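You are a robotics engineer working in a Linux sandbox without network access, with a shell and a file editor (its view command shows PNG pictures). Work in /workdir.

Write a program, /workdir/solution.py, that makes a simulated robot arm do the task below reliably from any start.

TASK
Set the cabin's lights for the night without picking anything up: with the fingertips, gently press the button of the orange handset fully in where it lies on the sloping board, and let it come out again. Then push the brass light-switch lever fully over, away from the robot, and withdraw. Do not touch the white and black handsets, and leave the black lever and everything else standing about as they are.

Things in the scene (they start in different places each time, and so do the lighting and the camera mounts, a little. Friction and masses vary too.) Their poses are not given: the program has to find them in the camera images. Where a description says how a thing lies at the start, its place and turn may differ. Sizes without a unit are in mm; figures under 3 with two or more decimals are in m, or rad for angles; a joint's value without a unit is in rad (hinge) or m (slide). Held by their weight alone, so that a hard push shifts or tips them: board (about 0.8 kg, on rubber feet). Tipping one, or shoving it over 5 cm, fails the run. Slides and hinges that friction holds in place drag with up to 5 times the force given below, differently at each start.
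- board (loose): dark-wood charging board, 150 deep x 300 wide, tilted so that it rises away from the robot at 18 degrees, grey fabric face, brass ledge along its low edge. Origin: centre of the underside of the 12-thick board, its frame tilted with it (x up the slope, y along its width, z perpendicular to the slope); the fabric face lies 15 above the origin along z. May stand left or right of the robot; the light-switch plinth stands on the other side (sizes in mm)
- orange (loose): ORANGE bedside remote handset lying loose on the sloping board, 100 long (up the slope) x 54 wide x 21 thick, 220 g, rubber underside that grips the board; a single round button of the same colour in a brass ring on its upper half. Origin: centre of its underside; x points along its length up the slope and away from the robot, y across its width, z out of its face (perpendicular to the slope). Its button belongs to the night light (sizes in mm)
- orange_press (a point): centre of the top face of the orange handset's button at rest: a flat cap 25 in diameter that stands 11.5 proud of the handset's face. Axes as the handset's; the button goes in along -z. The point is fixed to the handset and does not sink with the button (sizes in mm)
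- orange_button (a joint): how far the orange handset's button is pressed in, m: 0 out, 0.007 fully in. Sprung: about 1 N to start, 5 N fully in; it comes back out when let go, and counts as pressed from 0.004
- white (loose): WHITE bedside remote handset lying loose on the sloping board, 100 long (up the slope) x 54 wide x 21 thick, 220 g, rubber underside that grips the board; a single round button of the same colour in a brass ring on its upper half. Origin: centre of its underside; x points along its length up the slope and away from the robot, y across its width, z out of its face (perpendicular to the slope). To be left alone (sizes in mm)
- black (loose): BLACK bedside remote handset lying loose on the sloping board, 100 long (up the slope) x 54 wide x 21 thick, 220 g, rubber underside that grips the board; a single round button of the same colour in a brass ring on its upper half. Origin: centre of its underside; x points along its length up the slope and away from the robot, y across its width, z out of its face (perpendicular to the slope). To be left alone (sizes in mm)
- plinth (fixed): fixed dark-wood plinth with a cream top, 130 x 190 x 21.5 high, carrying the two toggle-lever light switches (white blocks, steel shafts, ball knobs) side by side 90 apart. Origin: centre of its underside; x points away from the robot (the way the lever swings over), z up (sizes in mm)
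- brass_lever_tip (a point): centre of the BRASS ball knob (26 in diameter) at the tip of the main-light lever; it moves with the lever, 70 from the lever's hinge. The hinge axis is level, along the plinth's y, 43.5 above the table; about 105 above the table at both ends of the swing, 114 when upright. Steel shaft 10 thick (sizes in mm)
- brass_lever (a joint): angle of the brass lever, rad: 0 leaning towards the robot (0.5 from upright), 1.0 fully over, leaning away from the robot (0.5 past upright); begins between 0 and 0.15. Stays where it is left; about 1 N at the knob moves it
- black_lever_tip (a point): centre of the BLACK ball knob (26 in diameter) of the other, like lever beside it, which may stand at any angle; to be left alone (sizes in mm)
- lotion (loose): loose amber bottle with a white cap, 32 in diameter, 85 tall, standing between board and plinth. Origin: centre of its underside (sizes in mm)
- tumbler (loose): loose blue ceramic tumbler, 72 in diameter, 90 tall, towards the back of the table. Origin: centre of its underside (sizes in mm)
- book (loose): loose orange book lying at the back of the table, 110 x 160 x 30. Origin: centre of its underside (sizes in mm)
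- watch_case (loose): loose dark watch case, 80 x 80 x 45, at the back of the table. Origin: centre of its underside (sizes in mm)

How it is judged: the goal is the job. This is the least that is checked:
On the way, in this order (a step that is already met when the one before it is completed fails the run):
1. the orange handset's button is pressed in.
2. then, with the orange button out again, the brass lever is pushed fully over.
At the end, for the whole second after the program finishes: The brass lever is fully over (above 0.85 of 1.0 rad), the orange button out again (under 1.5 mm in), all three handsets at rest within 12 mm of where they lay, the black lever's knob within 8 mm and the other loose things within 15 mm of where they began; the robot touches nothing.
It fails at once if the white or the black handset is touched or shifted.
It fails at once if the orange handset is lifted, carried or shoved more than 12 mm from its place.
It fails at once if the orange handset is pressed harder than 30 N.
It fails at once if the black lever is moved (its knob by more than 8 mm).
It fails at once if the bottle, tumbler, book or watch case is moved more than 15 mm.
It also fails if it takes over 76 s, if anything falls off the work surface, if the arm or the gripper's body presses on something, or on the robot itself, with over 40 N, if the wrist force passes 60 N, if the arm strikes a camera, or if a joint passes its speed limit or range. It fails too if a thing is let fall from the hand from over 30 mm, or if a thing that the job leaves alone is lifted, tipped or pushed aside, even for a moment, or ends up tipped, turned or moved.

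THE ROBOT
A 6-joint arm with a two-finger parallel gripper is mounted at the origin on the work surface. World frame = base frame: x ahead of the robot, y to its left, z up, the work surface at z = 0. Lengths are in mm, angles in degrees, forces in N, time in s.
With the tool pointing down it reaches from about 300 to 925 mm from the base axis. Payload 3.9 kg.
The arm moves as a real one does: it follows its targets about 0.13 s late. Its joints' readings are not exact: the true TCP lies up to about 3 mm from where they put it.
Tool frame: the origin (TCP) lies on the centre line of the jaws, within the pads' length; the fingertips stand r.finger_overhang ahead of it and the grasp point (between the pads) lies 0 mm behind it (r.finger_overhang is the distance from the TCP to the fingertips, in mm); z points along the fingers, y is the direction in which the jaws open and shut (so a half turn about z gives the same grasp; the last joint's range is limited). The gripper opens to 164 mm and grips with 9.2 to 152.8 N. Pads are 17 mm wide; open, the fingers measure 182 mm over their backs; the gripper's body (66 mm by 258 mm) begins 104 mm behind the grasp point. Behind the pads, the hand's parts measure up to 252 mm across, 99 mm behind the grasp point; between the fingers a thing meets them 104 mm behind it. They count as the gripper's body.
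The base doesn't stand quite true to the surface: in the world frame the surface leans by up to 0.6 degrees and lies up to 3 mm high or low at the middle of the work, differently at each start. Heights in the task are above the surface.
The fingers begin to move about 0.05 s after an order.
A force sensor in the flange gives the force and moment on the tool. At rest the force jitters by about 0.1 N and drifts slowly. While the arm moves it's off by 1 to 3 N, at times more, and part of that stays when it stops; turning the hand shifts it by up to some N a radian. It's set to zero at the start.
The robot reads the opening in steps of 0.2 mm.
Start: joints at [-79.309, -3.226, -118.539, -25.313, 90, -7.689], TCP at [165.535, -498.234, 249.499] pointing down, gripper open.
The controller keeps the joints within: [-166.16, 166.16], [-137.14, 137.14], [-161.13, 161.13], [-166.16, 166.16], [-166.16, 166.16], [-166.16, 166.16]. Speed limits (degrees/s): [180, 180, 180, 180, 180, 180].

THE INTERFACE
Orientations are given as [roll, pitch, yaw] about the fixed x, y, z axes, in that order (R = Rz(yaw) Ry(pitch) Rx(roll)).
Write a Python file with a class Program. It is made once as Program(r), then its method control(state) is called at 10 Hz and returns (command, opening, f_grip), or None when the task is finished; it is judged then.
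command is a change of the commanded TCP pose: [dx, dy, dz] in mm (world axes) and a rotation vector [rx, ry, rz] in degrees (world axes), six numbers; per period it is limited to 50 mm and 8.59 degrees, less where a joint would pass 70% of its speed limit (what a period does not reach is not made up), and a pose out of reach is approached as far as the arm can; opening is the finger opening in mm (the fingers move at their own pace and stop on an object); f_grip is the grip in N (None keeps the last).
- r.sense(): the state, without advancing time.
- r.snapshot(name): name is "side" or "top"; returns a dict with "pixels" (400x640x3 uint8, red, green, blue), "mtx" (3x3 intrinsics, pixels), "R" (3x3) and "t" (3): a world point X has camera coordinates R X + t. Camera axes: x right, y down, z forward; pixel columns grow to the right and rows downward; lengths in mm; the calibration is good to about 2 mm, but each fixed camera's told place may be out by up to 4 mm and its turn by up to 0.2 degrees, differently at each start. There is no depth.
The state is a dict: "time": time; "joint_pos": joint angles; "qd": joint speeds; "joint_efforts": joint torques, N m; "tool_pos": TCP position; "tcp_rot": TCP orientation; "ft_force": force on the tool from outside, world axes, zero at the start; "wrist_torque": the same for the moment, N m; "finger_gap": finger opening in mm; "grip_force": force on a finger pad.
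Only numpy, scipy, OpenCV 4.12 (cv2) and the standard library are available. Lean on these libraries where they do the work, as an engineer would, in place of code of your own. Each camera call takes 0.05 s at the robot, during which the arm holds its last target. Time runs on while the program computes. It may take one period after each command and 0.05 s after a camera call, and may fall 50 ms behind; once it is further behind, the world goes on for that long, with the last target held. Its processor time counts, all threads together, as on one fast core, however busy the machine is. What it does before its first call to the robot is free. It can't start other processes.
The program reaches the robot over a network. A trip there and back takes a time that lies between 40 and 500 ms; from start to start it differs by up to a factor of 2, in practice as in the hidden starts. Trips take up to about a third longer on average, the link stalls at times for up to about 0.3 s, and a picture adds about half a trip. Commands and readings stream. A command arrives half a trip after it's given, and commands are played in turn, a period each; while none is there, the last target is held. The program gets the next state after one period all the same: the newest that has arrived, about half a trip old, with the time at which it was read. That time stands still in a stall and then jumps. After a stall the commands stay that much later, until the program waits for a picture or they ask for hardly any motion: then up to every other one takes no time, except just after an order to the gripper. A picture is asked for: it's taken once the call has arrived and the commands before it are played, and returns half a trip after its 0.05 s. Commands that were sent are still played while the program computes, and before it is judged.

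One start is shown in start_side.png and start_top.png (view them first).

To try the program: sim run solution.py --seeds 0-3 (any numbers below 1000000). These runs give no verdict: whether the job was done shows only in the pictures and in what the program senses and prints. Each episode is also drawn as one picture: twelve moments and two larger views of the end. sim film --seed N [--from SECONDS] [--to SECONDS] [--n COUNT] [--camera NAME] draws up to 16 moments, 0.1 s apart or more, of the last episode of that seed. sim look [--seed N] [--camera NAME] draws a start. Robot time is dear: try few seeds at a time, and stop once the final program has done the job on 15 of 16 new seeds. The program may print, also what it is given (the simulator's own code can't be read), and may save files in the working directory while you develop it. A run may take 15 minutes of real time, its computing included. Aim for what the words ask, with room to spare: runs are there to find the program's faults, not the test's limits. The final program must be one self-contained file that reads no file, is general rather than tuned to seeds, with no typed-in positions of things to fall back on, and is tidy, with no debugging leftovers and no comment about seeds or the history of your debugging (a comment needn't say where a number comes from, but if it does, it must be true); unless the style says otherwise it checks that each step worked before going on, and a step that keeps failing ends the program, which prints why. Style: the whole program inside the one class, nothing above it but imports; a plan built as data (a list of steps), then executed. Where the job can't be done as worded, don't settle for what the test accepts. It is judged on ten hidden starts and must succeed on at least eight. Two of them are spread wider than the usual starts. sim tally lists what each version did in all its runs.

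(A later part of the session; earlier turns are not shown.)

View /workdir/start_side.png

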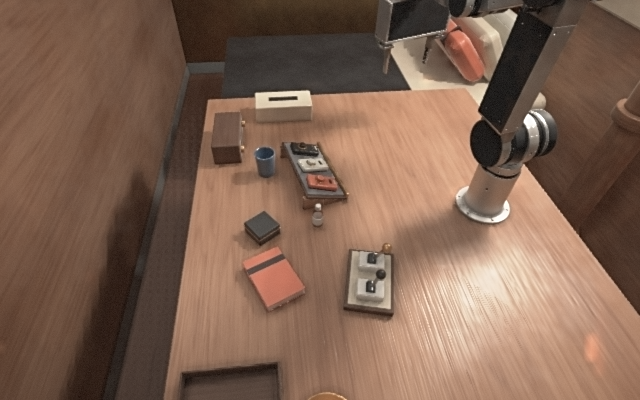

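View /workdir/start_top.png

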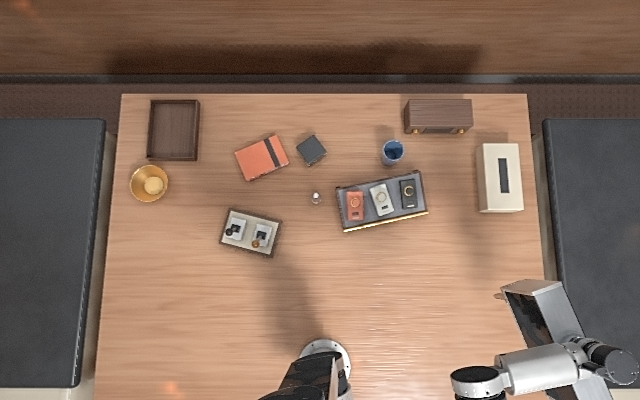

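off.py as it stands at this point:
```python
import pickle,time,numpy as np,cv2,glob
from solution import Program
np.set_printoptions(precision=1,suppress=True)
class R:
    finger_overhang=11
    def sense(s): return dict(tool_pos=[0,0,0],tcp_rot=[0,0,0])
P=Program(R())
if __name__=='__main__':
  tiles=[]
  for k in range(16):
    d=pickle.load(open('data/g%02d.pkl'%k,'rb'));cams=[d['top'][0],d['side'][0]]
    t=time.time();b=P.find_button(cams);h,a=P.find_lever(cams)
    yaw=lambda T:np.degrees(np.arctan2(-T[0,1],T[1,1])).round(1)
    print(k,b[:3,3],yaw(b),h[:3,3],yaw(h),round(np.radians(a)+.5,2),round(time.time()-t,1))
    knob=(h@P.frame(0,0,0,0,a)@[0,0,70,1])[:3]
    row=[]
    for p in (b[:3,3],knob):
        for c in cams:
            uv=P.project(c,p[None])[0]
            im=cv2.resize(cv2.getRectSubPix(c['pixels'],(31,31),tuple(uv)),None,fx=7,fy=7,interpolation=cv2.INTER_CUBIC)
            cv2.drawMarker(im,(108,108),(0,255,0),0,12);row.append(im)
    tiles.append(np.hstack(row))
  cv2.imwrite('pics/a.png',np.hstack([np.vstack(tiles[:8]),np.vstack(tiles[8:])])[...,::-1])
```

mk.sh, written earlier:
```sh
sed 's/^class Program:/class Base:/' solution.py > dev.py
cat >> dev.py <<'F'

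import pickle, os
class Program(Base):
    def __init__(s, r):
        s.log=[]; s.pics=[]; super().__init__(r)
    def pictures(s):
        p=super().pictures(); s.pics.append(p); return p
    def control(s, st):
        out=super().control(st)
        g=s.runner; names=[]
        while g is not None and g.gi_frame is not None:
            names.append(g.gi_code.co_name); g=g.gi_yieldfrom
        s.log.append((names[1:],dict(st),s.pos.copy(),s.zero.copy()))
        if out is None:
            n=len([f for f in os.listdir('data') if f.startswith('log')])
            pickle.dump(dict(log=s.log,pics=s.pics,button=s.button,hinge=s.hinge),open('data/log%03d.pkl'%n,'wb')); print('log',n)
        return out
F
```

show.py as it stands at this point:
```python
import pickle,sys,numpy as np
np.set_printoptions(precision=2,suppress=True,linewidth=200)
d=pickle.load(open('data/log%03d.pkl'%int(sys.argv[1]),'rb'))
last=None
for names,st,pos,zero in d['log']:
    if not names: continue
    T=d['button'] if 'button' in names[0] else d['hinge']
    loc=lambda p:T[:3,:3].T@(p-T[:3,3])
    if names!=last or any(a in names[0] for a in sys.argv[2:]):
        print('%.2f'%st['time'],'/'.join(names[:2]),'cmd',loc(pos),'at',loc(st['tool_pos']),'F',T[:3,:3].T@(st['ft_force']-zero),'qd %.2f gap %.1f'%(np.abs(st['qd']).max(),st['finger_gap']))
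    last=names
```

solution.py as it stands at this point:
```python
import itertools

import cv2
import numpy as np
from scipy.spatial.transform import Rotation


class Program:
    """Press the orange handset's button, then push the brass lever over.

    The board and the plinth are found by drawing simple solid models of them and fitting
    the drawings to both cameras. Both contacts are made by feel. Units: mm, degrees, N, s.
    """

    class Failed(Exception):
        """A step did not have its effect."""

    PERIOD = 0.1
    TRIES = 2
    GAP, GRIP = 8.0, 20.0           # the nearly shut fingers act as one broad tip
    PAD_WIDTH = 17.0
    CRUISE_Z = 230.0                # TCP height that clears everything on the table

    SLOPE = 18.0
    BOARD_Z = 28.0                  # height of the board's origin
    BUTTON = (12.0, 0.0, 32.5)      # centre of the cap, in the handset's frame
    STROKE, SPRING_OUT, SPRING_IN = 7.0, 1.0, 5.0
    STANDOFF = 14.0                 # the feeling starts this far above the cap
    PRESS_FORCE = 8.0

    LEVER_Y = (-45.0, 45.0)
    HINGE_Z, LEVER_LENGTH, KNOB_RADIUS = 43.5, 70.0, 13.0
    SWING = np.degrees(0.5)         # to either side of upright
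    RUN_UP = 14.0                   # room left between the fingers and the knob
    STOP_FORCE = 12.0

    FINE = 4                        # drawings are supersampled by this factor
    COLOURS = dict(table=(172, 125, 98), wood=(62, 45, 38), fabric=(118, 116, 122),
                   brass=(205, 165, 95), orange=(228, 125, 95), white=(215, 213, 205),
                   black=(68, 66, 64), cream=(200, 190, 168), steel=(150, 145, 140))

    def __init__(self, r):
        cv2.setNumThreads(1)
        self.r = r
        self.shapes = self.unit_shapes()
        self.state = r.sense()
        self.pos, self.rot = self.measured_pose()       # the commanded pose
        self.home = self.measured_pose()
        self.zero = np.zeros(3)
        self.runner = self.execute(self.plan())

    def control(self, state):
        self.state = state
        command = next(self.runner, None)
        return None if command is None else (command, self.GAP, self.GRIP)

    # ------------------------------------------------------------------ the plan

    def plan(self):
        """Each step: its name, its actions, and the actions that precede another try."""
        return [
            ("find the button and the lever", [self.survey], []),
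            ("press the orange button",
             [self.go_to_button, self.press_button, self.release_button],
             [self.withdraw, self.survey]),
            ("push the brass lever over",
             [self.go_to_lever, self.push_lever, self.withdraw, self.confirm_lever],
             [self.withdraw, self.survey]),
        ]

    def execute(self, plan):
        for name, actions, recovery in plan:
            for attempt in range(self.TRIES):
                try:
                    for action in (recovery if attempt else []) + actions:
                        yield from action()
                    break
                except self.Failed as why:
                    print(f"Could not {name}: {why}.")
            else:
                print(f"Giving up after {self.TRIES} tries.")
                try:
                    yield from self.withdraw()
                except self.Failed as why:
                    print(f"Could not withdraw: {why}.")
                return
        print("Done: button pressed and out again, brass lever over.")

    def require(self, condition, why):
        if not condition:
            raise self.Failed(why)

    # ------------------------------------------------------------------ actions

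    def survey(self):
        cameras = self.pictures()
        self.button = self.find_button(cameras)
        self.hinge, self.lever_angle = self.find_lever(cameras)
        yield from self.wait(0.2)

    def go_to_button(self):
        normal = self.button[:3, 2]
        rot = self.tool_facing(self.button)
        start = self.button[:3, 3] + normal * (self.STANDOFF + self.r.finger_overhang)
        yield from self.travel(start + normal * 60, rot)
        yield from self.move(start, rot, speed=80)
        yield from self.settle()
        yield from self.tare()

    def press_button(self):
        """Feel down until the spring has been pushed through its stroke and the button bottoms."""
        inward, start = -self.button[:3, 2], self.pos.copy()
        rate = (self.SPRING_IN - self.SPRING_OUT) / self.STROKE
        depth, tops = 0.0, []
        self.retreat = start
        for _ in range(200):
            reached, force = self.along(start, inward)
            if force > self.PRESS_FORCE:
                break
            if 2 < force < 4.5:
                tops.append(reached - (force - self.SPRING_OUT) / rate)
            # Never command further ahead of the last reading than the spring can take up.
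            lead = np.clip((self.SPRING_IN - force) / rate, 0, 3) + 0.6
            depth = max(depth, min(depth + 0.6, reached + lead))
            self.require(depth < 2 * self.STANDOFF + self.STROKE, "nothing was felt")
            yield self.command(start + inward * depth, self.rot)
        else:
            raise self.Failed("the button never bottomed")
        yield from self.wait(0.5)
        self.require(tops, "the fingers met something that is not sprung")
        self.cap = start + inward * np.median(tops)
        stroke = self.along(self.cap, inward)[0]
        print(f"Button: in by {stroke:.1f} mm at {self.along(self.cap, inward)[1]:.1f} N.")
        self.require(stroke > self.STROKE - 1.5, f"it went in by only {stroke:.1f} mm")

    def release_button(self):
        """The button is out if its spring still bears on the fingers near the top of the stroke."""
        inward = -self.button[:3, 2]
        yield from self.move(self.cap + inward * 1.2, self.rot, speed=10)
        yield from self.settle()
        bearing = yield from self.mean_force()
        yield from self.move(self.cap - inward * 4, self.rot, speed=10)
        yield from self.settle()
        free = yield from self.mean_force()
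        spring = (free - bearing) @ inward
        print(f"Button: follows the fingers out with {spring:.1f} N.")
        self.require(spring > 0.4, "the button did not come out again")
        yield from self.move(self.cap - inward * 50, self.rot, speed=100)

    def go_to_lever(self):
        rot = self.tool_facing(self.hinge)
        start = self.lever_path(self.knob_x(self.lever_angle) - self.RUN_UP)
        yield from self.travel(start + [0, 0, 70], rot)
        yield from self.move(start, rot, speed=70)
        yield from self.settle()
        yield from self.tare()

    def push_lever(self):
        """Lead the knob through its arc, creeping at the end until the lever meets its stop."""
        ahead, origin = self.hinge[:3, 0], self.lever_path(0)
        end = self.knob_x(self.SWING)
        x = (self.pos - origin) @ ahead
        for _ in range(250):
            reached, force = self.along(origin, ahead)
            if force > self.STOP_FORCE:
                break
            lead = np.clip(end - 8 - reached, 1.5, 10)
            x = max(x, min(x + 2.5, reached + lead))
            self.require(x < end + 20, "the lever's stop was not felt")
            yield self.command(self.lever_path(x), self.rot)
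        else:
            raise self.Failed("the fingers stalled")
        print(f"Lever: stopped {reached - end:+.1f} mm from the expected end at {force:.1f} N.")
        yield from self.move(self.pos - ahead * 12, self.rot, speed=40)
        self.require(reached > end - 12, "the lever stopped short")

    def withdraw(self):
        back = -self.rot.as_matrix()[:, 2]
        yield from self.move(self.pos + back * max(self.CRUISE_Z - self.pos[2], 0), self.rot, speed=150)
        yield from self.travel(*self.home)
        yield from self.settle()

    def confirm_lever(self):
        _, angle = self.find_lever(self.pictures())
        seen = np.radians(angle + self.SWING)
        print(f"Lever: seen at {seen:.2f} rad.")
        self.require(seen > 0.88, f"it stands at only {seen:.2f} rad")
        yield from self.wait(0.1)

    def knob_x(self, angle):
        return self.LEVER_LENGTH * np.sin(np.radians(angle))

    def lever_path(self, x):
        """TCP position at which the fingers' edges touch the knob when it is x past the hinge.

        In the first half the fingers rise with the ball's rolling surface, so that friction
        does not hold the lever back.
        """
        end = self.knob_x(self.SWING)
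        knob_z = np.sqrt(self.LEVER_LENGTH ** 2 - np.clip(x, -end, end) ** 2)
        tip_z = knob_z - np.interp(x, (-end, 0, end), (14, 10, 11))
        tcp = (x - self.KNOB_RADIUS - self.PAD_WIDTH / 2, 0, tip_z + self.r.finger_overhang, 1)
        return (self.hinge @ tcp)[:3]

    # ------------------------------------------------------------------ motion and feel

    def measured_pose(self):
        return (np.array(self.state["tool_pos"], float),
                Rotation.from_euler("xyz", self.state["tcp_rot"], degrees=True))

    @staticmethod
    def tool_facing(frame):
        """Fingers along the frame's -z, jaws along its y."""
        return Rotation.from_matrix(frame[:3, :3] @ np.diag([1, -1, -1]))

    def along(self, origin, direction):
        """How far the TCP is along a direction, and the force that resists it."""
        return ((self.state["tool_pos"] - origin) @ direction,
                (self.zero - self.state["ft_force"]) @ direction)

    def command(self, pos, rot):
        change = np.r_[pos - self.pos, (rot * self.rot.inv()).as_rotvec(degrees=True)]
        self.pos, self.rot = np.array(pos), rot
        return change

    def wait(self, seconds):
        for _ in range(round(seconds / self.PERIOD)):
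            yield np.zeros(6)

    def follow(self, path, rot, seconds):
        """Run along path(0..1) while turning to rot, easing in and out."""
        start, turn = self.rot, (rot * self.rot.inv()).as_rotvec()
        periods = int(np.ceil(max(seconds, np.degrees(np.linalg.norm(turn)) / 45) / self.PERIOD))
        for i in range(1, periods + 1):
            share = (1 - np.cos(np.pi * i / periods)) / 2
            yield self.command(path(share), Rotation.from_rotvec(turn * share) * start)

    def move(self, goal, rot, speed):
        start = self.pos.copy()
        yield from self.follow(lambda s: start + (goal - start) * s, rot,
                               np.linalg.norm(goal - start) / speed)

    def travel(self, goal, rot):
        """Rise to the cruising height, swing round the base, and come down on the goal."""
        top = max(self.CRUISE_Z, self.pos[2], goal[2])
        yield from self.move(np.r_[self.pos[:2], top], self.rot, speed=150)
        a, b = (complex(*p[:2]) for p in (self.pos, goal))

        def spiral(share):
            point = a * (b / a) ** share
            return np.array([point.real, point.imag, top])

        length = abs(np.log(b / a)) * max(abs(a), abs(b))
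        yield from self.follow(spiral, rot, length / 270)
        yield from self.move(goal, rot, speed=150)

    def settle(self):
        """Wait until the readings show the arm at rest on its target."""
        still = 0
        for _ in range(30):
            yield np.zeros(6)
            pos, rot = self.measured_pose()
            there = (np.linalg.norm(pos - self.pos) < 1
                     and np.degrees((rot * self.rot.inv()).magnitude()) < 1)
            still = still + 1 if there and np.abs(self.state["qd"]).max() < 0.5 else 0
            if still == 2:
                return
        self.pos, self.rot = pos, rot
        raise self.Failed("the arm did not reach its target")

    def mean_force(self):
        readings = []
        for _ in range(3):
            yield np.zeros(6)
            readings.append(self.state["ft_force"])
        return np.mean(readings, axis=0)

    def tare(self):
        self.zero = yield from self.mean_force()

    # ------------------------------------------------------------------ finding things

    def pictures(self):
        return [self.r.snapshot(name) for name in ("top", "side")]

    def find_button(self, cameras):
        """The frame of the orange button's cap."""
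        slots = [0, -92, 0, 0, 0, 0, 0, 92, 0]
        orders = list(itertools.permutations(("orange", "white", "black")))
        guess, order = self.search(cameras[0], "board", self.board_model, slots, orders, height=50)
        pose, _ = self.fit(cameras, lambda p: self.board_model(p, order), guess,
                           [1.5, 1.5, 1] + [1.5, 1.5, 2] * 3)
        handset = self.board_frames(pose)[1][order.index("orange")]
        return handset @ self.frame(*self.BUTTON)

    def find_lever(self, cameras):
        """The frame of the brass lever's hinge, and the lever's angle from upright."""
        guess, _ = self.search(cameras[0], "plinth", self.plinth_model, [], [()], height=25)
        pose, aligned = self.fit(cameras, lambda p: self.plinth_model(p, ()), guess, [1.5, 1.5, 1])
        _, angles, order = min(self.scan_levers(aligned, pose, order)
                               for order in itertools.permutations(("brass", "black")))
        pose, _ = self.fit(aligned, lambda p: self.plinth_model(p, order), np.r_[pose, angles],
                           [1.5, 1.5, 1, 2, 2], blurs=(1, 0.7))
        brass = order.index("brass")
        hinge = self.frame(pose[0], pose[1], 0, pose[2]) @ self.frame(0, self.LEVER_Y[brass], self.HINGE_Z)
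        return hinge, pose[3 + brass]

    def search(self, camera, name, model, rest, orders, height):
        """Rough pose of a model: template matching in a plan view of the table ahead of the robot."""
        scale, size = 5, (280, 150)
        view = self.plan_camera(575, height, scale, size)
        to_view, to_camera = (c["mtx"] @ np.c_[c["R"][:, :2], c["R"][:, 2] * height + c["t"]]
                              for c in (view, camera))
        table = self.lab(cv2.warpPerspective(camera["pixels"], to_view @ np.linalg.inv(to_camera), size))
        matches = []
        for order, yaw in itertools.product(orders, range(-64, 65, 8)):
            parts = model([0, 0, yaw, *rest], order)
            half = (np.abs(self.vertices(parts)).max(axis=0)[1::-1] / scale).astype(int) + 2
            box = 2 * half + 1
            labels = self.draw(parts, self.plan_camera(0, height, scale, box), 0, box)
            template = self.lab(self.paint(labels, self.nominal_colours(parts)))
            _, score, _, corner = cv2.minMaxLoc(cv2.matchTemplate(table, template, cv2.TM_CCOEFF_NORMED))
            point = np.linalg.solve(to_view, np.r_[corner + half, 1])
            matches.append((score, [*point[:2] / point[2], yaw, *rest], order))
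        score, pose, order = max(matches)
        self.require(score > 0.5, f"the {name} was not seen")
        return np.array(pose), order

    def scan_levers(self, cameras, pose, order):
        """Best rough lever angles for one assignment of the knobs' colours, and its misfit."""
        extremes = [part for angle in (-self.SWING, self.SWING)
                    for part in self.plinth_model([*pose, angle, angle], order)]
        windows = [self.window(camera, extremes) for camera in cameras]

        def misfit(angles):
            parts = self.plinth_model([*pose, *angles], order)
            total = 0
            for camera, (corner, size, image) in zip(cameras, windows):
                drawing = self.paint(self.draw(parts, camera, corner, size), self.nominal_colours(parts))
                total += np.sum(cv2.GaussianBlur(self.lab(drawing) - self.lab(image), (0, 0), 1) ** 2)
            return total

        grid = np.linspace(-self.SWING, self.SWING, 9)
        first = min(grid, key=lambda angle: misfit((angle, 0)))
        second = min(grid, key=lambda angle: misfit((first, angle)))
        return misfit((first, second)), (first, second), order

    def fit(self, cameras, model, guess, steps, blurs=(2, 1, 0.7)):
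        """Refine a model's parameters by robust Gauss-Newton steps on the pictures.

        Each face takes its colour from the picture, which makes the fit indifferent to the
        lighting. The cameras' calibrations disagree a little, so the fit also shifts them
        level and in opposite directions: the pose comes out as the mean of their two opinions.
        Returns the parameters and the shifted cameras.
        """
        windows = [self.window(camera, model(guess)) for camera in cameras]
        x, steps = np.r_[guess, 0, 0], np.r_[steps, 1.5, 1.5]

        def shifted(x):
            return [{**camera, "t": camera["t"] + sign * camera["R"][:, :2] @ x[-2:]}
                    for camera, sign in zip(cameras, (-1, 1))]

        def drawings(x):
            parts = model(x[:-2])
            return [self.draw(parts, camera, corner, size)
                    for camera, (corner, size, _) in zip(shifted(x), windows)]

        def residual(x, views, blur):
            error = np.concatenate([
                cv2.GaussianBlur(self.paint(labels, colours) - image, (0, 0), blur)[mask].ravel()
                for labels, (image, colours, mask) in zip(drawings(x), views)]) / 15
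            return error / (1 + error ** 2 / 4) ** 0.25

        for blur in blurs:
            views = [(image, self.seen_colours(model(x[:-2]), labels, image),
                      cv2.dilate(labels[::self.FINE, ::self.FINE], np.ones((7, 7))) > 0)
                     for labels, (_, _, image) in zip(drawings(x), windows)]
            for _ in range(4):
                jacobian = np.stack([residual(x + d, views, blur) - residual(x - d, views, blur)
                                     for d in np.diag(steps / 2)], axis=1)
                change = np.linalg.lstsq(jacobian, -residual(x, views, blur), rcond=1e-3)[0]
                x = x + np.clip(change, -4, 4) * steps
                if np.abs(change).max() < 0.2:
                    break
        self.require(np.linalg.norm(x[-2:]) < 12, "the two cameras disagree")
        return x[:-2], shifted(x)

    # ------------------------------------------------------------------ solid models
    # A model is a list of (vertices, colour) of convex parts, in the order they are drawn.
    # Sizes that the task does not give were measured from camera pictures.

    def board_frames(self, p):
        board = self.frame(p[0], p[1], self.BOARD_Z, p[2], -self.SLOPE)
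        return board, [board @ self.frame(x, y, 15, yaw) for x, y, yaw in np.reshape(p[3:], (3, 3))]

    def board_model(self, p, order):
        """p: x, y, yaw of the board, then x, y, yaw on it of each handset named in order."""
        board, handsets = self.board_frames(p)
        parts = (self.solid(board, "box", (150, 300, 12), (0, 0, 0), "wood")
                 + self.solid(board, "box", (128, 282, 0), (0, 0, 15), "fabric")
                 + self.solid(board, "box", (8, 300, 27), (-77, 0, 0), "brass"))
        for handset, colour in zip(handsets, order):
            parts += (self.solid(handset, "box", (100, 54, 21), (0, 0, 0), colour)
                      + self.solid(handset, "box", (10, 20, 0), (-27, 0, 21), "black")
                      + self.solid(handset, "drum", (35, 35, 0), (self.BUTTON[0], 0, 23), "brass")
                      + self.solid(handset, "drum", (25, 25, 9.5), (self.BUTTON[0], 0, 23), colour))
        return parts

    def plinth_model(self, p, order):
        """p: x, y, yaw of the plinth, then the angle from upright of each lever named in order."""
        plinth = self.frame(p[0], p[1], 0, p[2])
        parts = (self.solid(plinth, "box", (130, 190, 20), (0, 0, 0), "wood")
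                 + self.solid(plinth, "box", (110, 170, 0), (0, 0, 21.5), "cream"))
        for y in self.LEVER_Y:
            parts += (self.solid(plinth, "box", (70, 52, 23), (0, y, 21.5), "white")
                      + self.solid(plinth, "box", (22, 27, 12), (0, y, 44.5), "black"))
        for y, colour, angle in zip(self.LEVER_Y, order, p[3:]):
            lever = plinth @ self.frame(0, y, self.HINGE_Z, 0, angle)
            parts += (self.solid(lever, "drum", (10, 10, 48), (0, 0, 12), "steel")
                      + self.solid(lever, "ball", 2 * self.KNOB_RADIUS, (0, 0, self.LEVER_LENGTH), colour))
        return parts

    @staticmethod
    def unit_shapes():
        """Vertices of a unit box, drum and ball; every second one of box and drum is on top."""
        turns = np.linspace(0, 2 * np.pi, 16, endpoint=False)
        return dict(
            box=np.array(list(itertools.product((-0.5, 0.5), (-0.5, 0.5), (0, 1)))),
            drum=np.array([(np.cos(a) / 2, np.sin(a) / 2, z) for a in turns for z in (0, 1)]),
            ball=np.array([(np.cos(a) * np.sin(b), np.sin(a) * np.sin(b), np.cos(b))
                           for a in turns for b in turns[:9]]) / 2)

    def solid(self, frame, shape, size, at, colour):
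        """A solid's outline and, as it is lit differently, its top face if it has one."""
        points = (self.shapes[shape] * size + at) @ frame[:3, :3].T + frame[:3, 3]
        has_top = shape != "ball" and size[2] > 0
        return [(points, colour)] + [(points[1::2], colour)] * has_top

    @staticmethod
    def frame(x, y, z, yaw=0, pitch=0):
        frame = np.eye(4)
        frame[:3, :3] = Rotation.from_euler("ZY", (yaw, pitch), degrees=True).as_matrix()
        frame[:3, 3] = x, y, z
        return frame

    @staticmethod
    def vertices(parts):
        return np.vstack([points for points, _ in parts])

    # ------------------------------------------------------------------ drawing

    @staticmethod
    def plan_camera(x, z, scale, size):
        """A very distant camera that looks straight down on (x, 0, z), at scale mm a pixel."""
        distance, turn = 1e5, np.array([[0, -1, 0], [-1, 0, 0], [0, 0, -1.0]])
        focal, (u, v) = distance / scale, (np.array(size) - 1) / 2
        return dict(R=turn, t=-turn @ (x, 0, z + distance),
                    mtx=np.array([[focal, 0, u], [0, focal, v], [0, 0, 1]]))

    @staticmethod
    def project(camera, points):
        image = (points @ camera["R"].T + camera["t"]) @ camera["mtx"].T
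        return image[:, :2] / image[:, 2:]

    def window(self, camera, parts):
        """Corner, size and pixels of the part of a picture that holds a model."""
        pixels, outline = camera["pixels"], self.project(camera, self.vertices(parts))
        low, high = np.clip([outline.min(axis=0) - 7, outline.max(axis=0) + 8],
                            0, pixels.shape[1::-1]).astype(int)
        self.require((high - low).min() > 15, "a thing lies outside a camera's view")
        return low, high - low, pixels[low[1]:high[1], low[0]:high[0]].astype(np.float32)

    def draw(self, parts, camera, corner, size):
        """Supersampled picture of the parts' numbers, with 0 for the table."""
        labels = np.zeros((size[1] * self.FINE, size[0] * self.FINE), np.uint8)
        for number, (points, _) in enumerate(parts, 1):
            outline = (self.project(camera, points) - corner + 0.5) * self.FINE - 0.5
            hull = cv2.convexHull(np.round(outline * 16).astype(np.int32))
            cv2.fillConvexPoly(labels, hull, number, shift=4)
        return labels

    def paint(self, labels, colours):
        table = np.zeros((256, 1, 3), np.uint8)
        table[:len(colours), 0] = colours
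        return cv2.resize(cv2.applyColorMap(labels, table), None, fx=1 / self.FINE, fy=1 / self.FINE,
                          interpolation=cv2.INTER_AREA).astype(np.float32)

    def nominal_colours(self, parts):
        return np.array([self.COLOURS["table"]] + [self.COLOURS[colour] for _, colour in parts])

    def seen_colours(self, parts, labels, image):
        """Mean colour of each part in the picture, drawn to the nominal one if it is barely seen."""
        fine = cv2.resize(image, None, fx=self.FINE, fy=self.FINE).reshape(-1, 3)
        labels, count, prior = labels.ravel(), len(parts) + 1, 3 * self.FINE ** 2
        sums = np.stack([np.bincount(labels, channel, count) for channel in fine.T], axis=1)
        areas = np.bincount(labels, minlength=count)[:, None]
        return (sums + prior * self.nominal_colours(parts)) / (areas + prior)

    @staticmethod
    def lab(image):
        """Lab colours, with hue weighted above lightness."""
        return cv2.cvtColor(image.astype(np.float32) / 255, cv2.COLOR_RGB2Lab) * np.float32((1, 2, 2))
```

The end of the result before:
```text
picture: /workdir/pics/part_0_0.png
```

```bash
cd /workdir; cat > kin.py <<'E'
import pickle,numpy as np
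from scipy.spatial.transform import Rotation as Ro
from scipy.optimize import least_squares
d=pickle.load(open('data/log000.pkl','rb'))['log']
q=np.radians([s['joint_pos'] for _,s,_,_ in d]);p=np.array([s['tool_pos'] for _,s,_,_ in d]);z=Ro.from_euler('xyz',[s['tcp_rot'] for _,s,_,_ in d],degrees=True).as_matrix()[:,:,2]
print(np.degrees(q.min(0)),np.degrees(q.max(0)))
def fk(k,s4):
    a=-q[:,1];b=a-q[:,2];c=b+s4*q[:,3]
    r=k[0]*np.sin(a)+k[1]*np.sin(b)+k[2]*np.sin(c)+k[6]*np.cos(c);h=k[3]+k[0]*np.cos(a)+k[1]*np.cos(b)+k[2]*np.cos(c)-k[6]*np.sin(c)
    return np.c_[r*np.cos(q[:,0])-k[4]*np.sin(q[:,0]),r*np.sin(q[:,0])+k[4]*np.cos(q[:,0]),h]+k[5]*z
for s4 in (1,-1):
    f=least_squares(lambda k:(fk(k,s4)-p).ravel(),[400,400,100,200,70,300,0]);print(s4,f.x.round(),np.abs(f.fun).max())
E
python3 kin.py
```

```text
[ -79.31162772  -20.00908705 -149.21877128  -85.42333284   77.06721051
  -16.16463421] [  29.90918247   25.58818476 -118.53609971  -24.39460347   91.14877313
   36.95953007]
1 [-605.  828. -122. 1251.   81.  424. -529.] 234.01003791769003
-1 [  -8.  183.   37.  669.   74.  335. -342.] 151.39231759244706
```

```bash
cd /workdir; cat > kin.py <<'E'
import pickle,numpy as np,itertools
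from scipy.spatial.transform import Rotation as Ro
np.set_printoptions(precision=1,suppress=True)
d=pickle.load(open('data/log000.pkl','rb'))['log']
q=np.radians([s['joint_pos'] for _,s,_,_ in d]);p=np.array([s['tool_pos'] for _,s,_,_ in d]);z=Ro.from_euler('xyz',[s['tcp_rot'] for _,s,_,_ in d],degrees=True).as_matrix()[:,:,2]
for i in (0,80,120,200,260): print(np.degrees(q[i]),p[i],z[i]*100)
c1,s1=np.cos(q[:,0]),np.sin(q[:,0]);er=np.c_[c1,s1,0*c1];et=np.c_[-s1,c1,0*c1];ez=0*er+[0,0,1]
for s3,s4 in itertools.product((1,-1),(1,-1)):
    a=q[:,1];b=a+s3*q[:,2];c=b+s4*q[:,3]
    cols=[ez,et,z]
    for t in (a,b,c): cols+=[er*np.sin(t)[:,None]+ez*np.cos(t)[:,None],er*np.cos(t)[:,None]-ez*np.sin(t)[:,None]]
    A=np.stack([x.ravel() for x in cols],1);k=np.linalg.lstsq(A,p.ravel(),rcond=None)[0];print(s3,s4,k,np.abs(A@k-p.ravel()).max())
E
python3 kin.py
```

```text
[ -79.3   -3.2 -118.5  -25.3   90.    -7.7] [ 165.5 -498.1  249.4] [  -0.    0. -100.]
[  28.2   24.2 -136.8  -84.    77.5   35.2] [500.4 275.5  93.5] [ 29.7  -8.7 -95.1]
[  28.3   23.6 -136.8  -83.4   77.4   35.3] [499.5 275.8  96.4] [ 29.7  -8.7 -95.1]
[ -33.3    0.8 -143.7  -54.6   90.   -14.9] [ 402.6 -180.3  113. ] [   0.1   -0.1 -100. ]
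[ -31.8    8.2 -137.4  -55.5   90.   -13.4] [ 447.9 -195.   104.3] [  -0.1    0.1 -100. ]
1 1 [ 244.4   69.4  284.8  -65.4  941.9  298.1  668.    -0.9 -215.5] 12.334813731070582
1 -1 [287.4  70.9 302.4  39.2 899.9  21.6 345.3 177.7 -95.7] 41.636089856602695
-1 1 [273.5  70.2 294.3 423.    0.  355.6   0.  222.7  -0. ] 9.094947017729282e-13
-1 -1 [ 327.4   71.6  310.8  263.7   47.6  455.4 -399.1   90.7  189.4] 41.1538940696895
```

```bash
cd /workdir; cat > ed.py <<'E'
s=open('solution.py').read()
def between(a,b,new):
    global s
    i=s.index(a);j=s.index(b,i);s=s[:i]+new+s[j:]
def rep(a,b):
    global s
    assert s.count(a)==1,a
    s=s.replace(a,b)
rep('''    CRUISE_Z = 230.0                # TCP height that clears everything on the table
''','''    CRUISE_Z = 230.0                # TCP height that clears everything on the table

    # The arm's lengths, fitted to its joint and TCP readings.
    SHOULDER_Z, SIDE_OFFSET, WRIST_LINK, TOOL_LENGTH = 273.5, 70.2, 222.7, 294.3
    ELBOW_ROOM = 175.0              # shoulder to joint 4, with the elbow 5 degrees off its limit
''')
between("    STROKE, SPRING_OUT","    LEVER_Y",'''    STROKE = 7.0
    STANDOFF = 16.0                 # the feeling starts this far above the cap
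    PRESS_FORCE = 7.0               # more than the spring alone can give

''')
between("    RUN_UP =","    FINE =",'''    RUN_UP = 13.0                   # room left between the fingers and the knob
    STOP_FORCE, JAM_FORCE = 11.0, 25.0

''')
between("    def go_to_button","    def withdraw",'''    def go_to_button(self):
        """Come square to the cap, or as nearly so as the elbow allows close to the base."""
        normal = self.button[:3, 2]
        for relief in np.linspace(0, self.SLOPE, 10):
            # Out of square, the fingers' upper edge leads: it is moved towards the cap's centre.
            tip = self.button @ self.frame(-self.PAD_WIDTH / 2 * relief / self.SLOPE, 0, 0, 0, relief)
            touch, rot = tip[:3, 3] + tip[:3, 2] * self.r.finger_overhang, self.tool_facing(tip)
            if self.elbow_room(touch, rot) > self.ELBOW_ROOM:
                break
        start = touch + normal * self.STANDOFF
        yield from self.travel(start + normal * 60, rot)
        yield from self.move(start, rot, speed=80)
        yield from self.settle()
        yield from self.tare()

    def press_button(self):
        """Feel down through the spring's stroke, ever more slowly, until the button bottoms."""
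        inward, start = -self.button[:3, 2], self.pos.copy()
        depth, sprung = 0.0, []
        for _ in range(220):
            reached, force = self.along(start, inward)
            if force > self.PRESS_FORCE:
                break
            if force > 1.5:
                sprung.append(reached)
            # The lead over the last reading bounds the overshoot, even if the link stalls.
            pace, lead = (np.interp(force, (1.5, 4), ends) for ends in ((0.45, 0.08), (2.2, 0.8)))
            depth = max(depth, min(depth + pace, reached + lead))
            self.require(depth < 2 * self.STANDOFF + self.STROKE, "nothing was felt")
            yield self.command(start + inward * depth, self.rot)
        else:
            raise self.Failed("the button never bottomed")
        give = reached - min(sprung, default=reached)
        print(f"Button: bottomed at {force:.1f} N after giving way for {give:.1f} mm.")
        self.require(give > 3, "the fingers met something that is not sprung")
        self.cap = start + inward * (reached - self.STROKE)
        yield from self.wait(0.2)

    def release_button(self):
        """The button is out if its spring still bears on the fingers near the top of the stroke."""
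        inward = -self.button[:3, 2]
        yield from self.move(self.cap + inward * 1.4, self.rot, speed=10)
        yield from self.settle()
        bearing = yield from self.mean_force()
        yield from self.move(self.cap - inward * 2.5, self.rot, speed=8)
        yield from self.settle()
        free = yield from self.mean_force()
        spring = (free - bearing) @ inward
        print(f"Button: follows the fingers out with {spring:.1f} N.")
        self.require(spring > 0.4, "the button did not come out again")
        yield from self.move(self.cap - inward * 50, self.rot, speed=100)

    def go_to_lever(self):
        rot = self.tool_facing(self.hinge)
        start = self.lever_path(self.knob_x(self.lever_angle) - self.RUN_UP)
        yield from self.travel(start + [0, 0, 70], rot)
        yield from self.move(start, rot, speed=70)
        yield from self.settle()
        yield from self.tare()

    def push_lever(self):
        """Lead the knob through its arc, creeping at the end until the lever meets its stop."""
        ahead, origin = self.hinge[:3, 0], self.lever_path(0)
        end = self.knob_x(self.SWING)
        x = (self.pos - origin) @ ahead
        for _ in range(200):
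            reached, force = self.along(origin, ahead)
            near_end = reached > end - 12
            if force > (self.STOP_FORCE if near_end else self.JAM_FORCE):
                break
            pace, lead = (np.interp(x, (end - 14, end - 6), ends) for ends in ((1.3, 0.3), (6, 3)))
            x = max(x, min(x + pace, reached + lead))
            self.require(x < end + 20, "the lever's stop was not felt")
            yield self.command(self.lever_path(x), self.rot)
        print(f"Lever: stopped {reached - end:+.1f} mm from the expected end at {force:.1f} N.")
        yield from self.move(self.pos - ahead * 12, self.rot, speed=40)
        self.require(near_end, "the lever stopped short")

''')
between("        In the first half the fingers rise","    # ------------------------------------------------------------------ motion",'''        Up to the top of the arc the fingertips rise faster than the ball's surface does,
        so that the pads' friction helps the lever along instead of jamming it.
        """
        rise_from = self.knob_x(self.lever_angle) - 5
        tip_z = np.interp(max(x, rise_from), (-38, -16, -4, 10, 34), (41, 56.5, 60, 59, 50))
        tcp = (x - self.KNOB_RADIUS - self.PAD_WIDTH / 2, 0, tip_z + self.r.finger_overhang, 1)
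        return (self.hinge @ tcp)[:3]

''')
rep('''    def along(self''','''    def elbow_room(self, pos, rot):
        """Distance from the shoulder to joint 4 at a TCP pose: the less, the tighter the elbow."""
        axis = rot.as_matrix()[:, 2]
        wrist = pos - axis * self.TOOL_LENGTH
        turn = np.arctan2(wrist[1], wrist[0]) - np.arcsin(self.SIDE_OFFSET / np.hypot(*wrist[:2]))
        side = np.array([-np.sin(turn), np.cos(turn), 0])
        link = np.cross(axis, side)
        joint = wrist - side * self.SIDE_OFFSET - link / np.linalg.norm(link) * self.WRIST_LINK
        return np.linalg.norm(joint - (0, 0, self.SHOULDER_Z))

    def along(self''')
rep("np.linalg.norm(pos - self.pos) < 1\n","np.linalg.norm(pos - self.pos) < 2\n")
rep('''        self.zero = np.zeros(3)
''','''        self.zero = np.zeros(3)                         # force reading with nothing touched
        self.button = self.cap = None                   # the cap's frame; the TCP on touching it
        self.hinge = self.lever_angle = None            # the brass lever's frame and lean
''')
open('solution.py','w').write(s)
E
python3 ed.py; python3 - <<'E'
from off import *
from scipy.spatial.transform import Rotation as Ro
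for _,s,_,_ in pickle.load(open('data/log000.pkl','rb'))['log'][::60]:
    print(P.elbow_room(s['tool_pos'],Ro.from_euler('xyz',s['tcp_rot'],degrees=True)),np.sqrt(423**2+355.6**2+2*423*355.6*np.cos(np.radians(s['joint_pos'][2]))))
print(np.degrees(np.arccos((175**2-423**2-355.6**2)/2/423/355.6)))
E
cat > summ.py <<'E'
from off import *
import sys
for n in range(int(sys.argv[1]),len(glob.glob('data/log*'))):
    d=pickle.load(open('data/log%03d.pkl'%n,'rb'));L=[l for l in d['log'] if l[0]]
    B,H=d['button'],d['hinge']
    def seg(T,*names):
        l=[x for x in L if x[0][0] in names]
        return np.array([T[:3,:3].T@(x[1]['tool_pos']-T[:3,3]) for x in l]),np.array([T[:3,:3].T@(x[1]['ft_force']-x[3]) for x in l])
    p,f=seg(B,'press_button','release_button');p2,f2=seg(H,'push_lever')
    q=np.array([x[1]['joint_pos'] for x in L])
    first=p2[:,0]<-10
    a,b=d['pics'][0],d['pics'][-1]
    mv=np.linalg.norm(P.find_button(b)[:3,3]-P.find_button(a)[:3,3])
    print(n,'btn',B[:3,3],'dz %.1f Fn %.1f Ft %.1f moved %.1f'%(p[:,2].min()-4,f[:,2].max(),np.hypot(f[:,0],f[:,1]).max(),mv),'| lever F1 %.1f Fz %.1f..%.1f Fy %.1f Fend %.1f | q3 %.0f q6 %.0f'%(-f2[first,0].min(),f2[first,2].min(),f2[first,2].max(),np.abs(f2[:,1]).max(),-f2[:,0].min(),q[:,2].min(),np.abs(q[:,5]).max()))
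E
sh mk.sh; sim run dev.py --seeds 3,8,11,6 || sim run dev.py --seeds 3; python3 summ.py 0
```

```text
402.0273943328076 402.05763397570496
293.6897323610204 293.74455196623234
293.63376677798027 293.6891239398841
216.6436858969232 216.674066392818
284.96355703589694 285.00366081775326
401.6856354065877 401.7157998229575
155.9656241698954
seed 3: ran (44.55 s, 1.62 s of it while the program computed)
  peaks (forces smoothed over 0.04 s; joint_speed as a share of its limit): {'wrist_N': 25.03, 'joint_speed': 0.36}
  printed:
    Button: bottomed at 8.0 N after giving way for 5.4 mm.
    Button: follows the fingers out with 1.3 N.
    Lever: stopped +1.2 mm from the expected end at 11.8 N.
    Lever: seen at 0.99 rad.
    Done: button pressed and out again, brass lever over.
    log 3
seed 8: ran (47.95 s, 1.71 s of it while the program computed)
  peaks (forces smoothed over 0.04 s; joint_speed as a share of its limit): {'wrist_N': 25.94, 'joint_speed': 0.36}
  printed:
    Button: bottomed at 7.5 N after giving way for 5.3 mm.
    Button: follows the fingers out with 1.6 N.
    Lever: stopped +5.1 mm from the expected end at 12.8 N.
    Lever: seen at 1.00 rad.
    Done: button pressed and out again, brass lever over.
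    log 4
seed 11: ran (41.01 s, 1.78 s of it while the program computed)
  peaks (forces smoothed over 0.04 s; joint_speed as a share of its limit): {'wrist_N': 24.64, 'joint_speed': 0.31}
  printed:
    Button: bottomed at 7.7 N after giving way for 5.5 mm.
    Button: follows the fingers out with 1.2 N.
    Lever: stopped +4.2 mm from the expected end at 14.1 N.
    Lever: seen at 0.96 rad.
    Done: button pressed and out again, brass lever over.
    log 1
seed 6: ran (42.9 s, 1.97 s of it while the program computed)
  peaks (forces smoothed over 0.04 s; joint_speed as a share of its limit): {'wrist_N': 23.34, 'joint_speed': 0.3}
  printed:
    Button: bottomed at 7.2 N after giving way for 6.3 mm.
    Button: follows the fingers out with 1.2 N.
    Lever: stopped +3.9 mm from the expected end at 11.2 N.
    Lever: seen at 1.04 rad.
    Done: button pressed and out again, brass lever over.
    log 2
seed 3 drawn, picture: /workdir/pics/film_21_3.png
seed 6 drawn, picture: /workdir/pics/film_21_6.png
seed 8 drawn, picture: /workdir/pics/film_21_8.png
seed 11 drawn, picture: /workdir/pics/film_21_11.png
4 run
0 btn [505.5 274.2  77.6] dz 6.0 Fn 17.4 Ft 10.0 moved 0.0 | lever F1 10.7 Fz -1.0..10.3 Fy 2.1 Fend 15.0 | q3 -149 q6 37
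1 btn [482.7 217.3  77.5] dz -1.5 Fn 11.1 Ft 3.6 moved 0.0 | lever F1 4.7 Fz -2.8..4.9 Fy 1.5 Fend 14.1 | q3 -146 q6 27
2 btn [589.4 103.6  77.5] dz 4.1 Fn 11.0 Ft 4.9 moved 0.4 | lever F1 2.9 Fz -2.8..2.1 Fy 1.9 Fend 18.1 | q3 -135 q6 43
3 btn [ 422.7 -217.5   77.4] dz -1.5 Fn 11.7 Ft 5.9 moved 0.1 | lever F1 3.3 Fz -2.5..2.9 Fy 4.4 Fend 17.2 | q3 -156 q6 43
4 btn [391.  256.5  77.5] dz 1.5 Fn 9.9 Ft 4.4 moved 0.3 | lever F1 4.0 Fz -2.6..2.9 Fy 5.2 Fend 21.3 | q3 -155 q6 31
```

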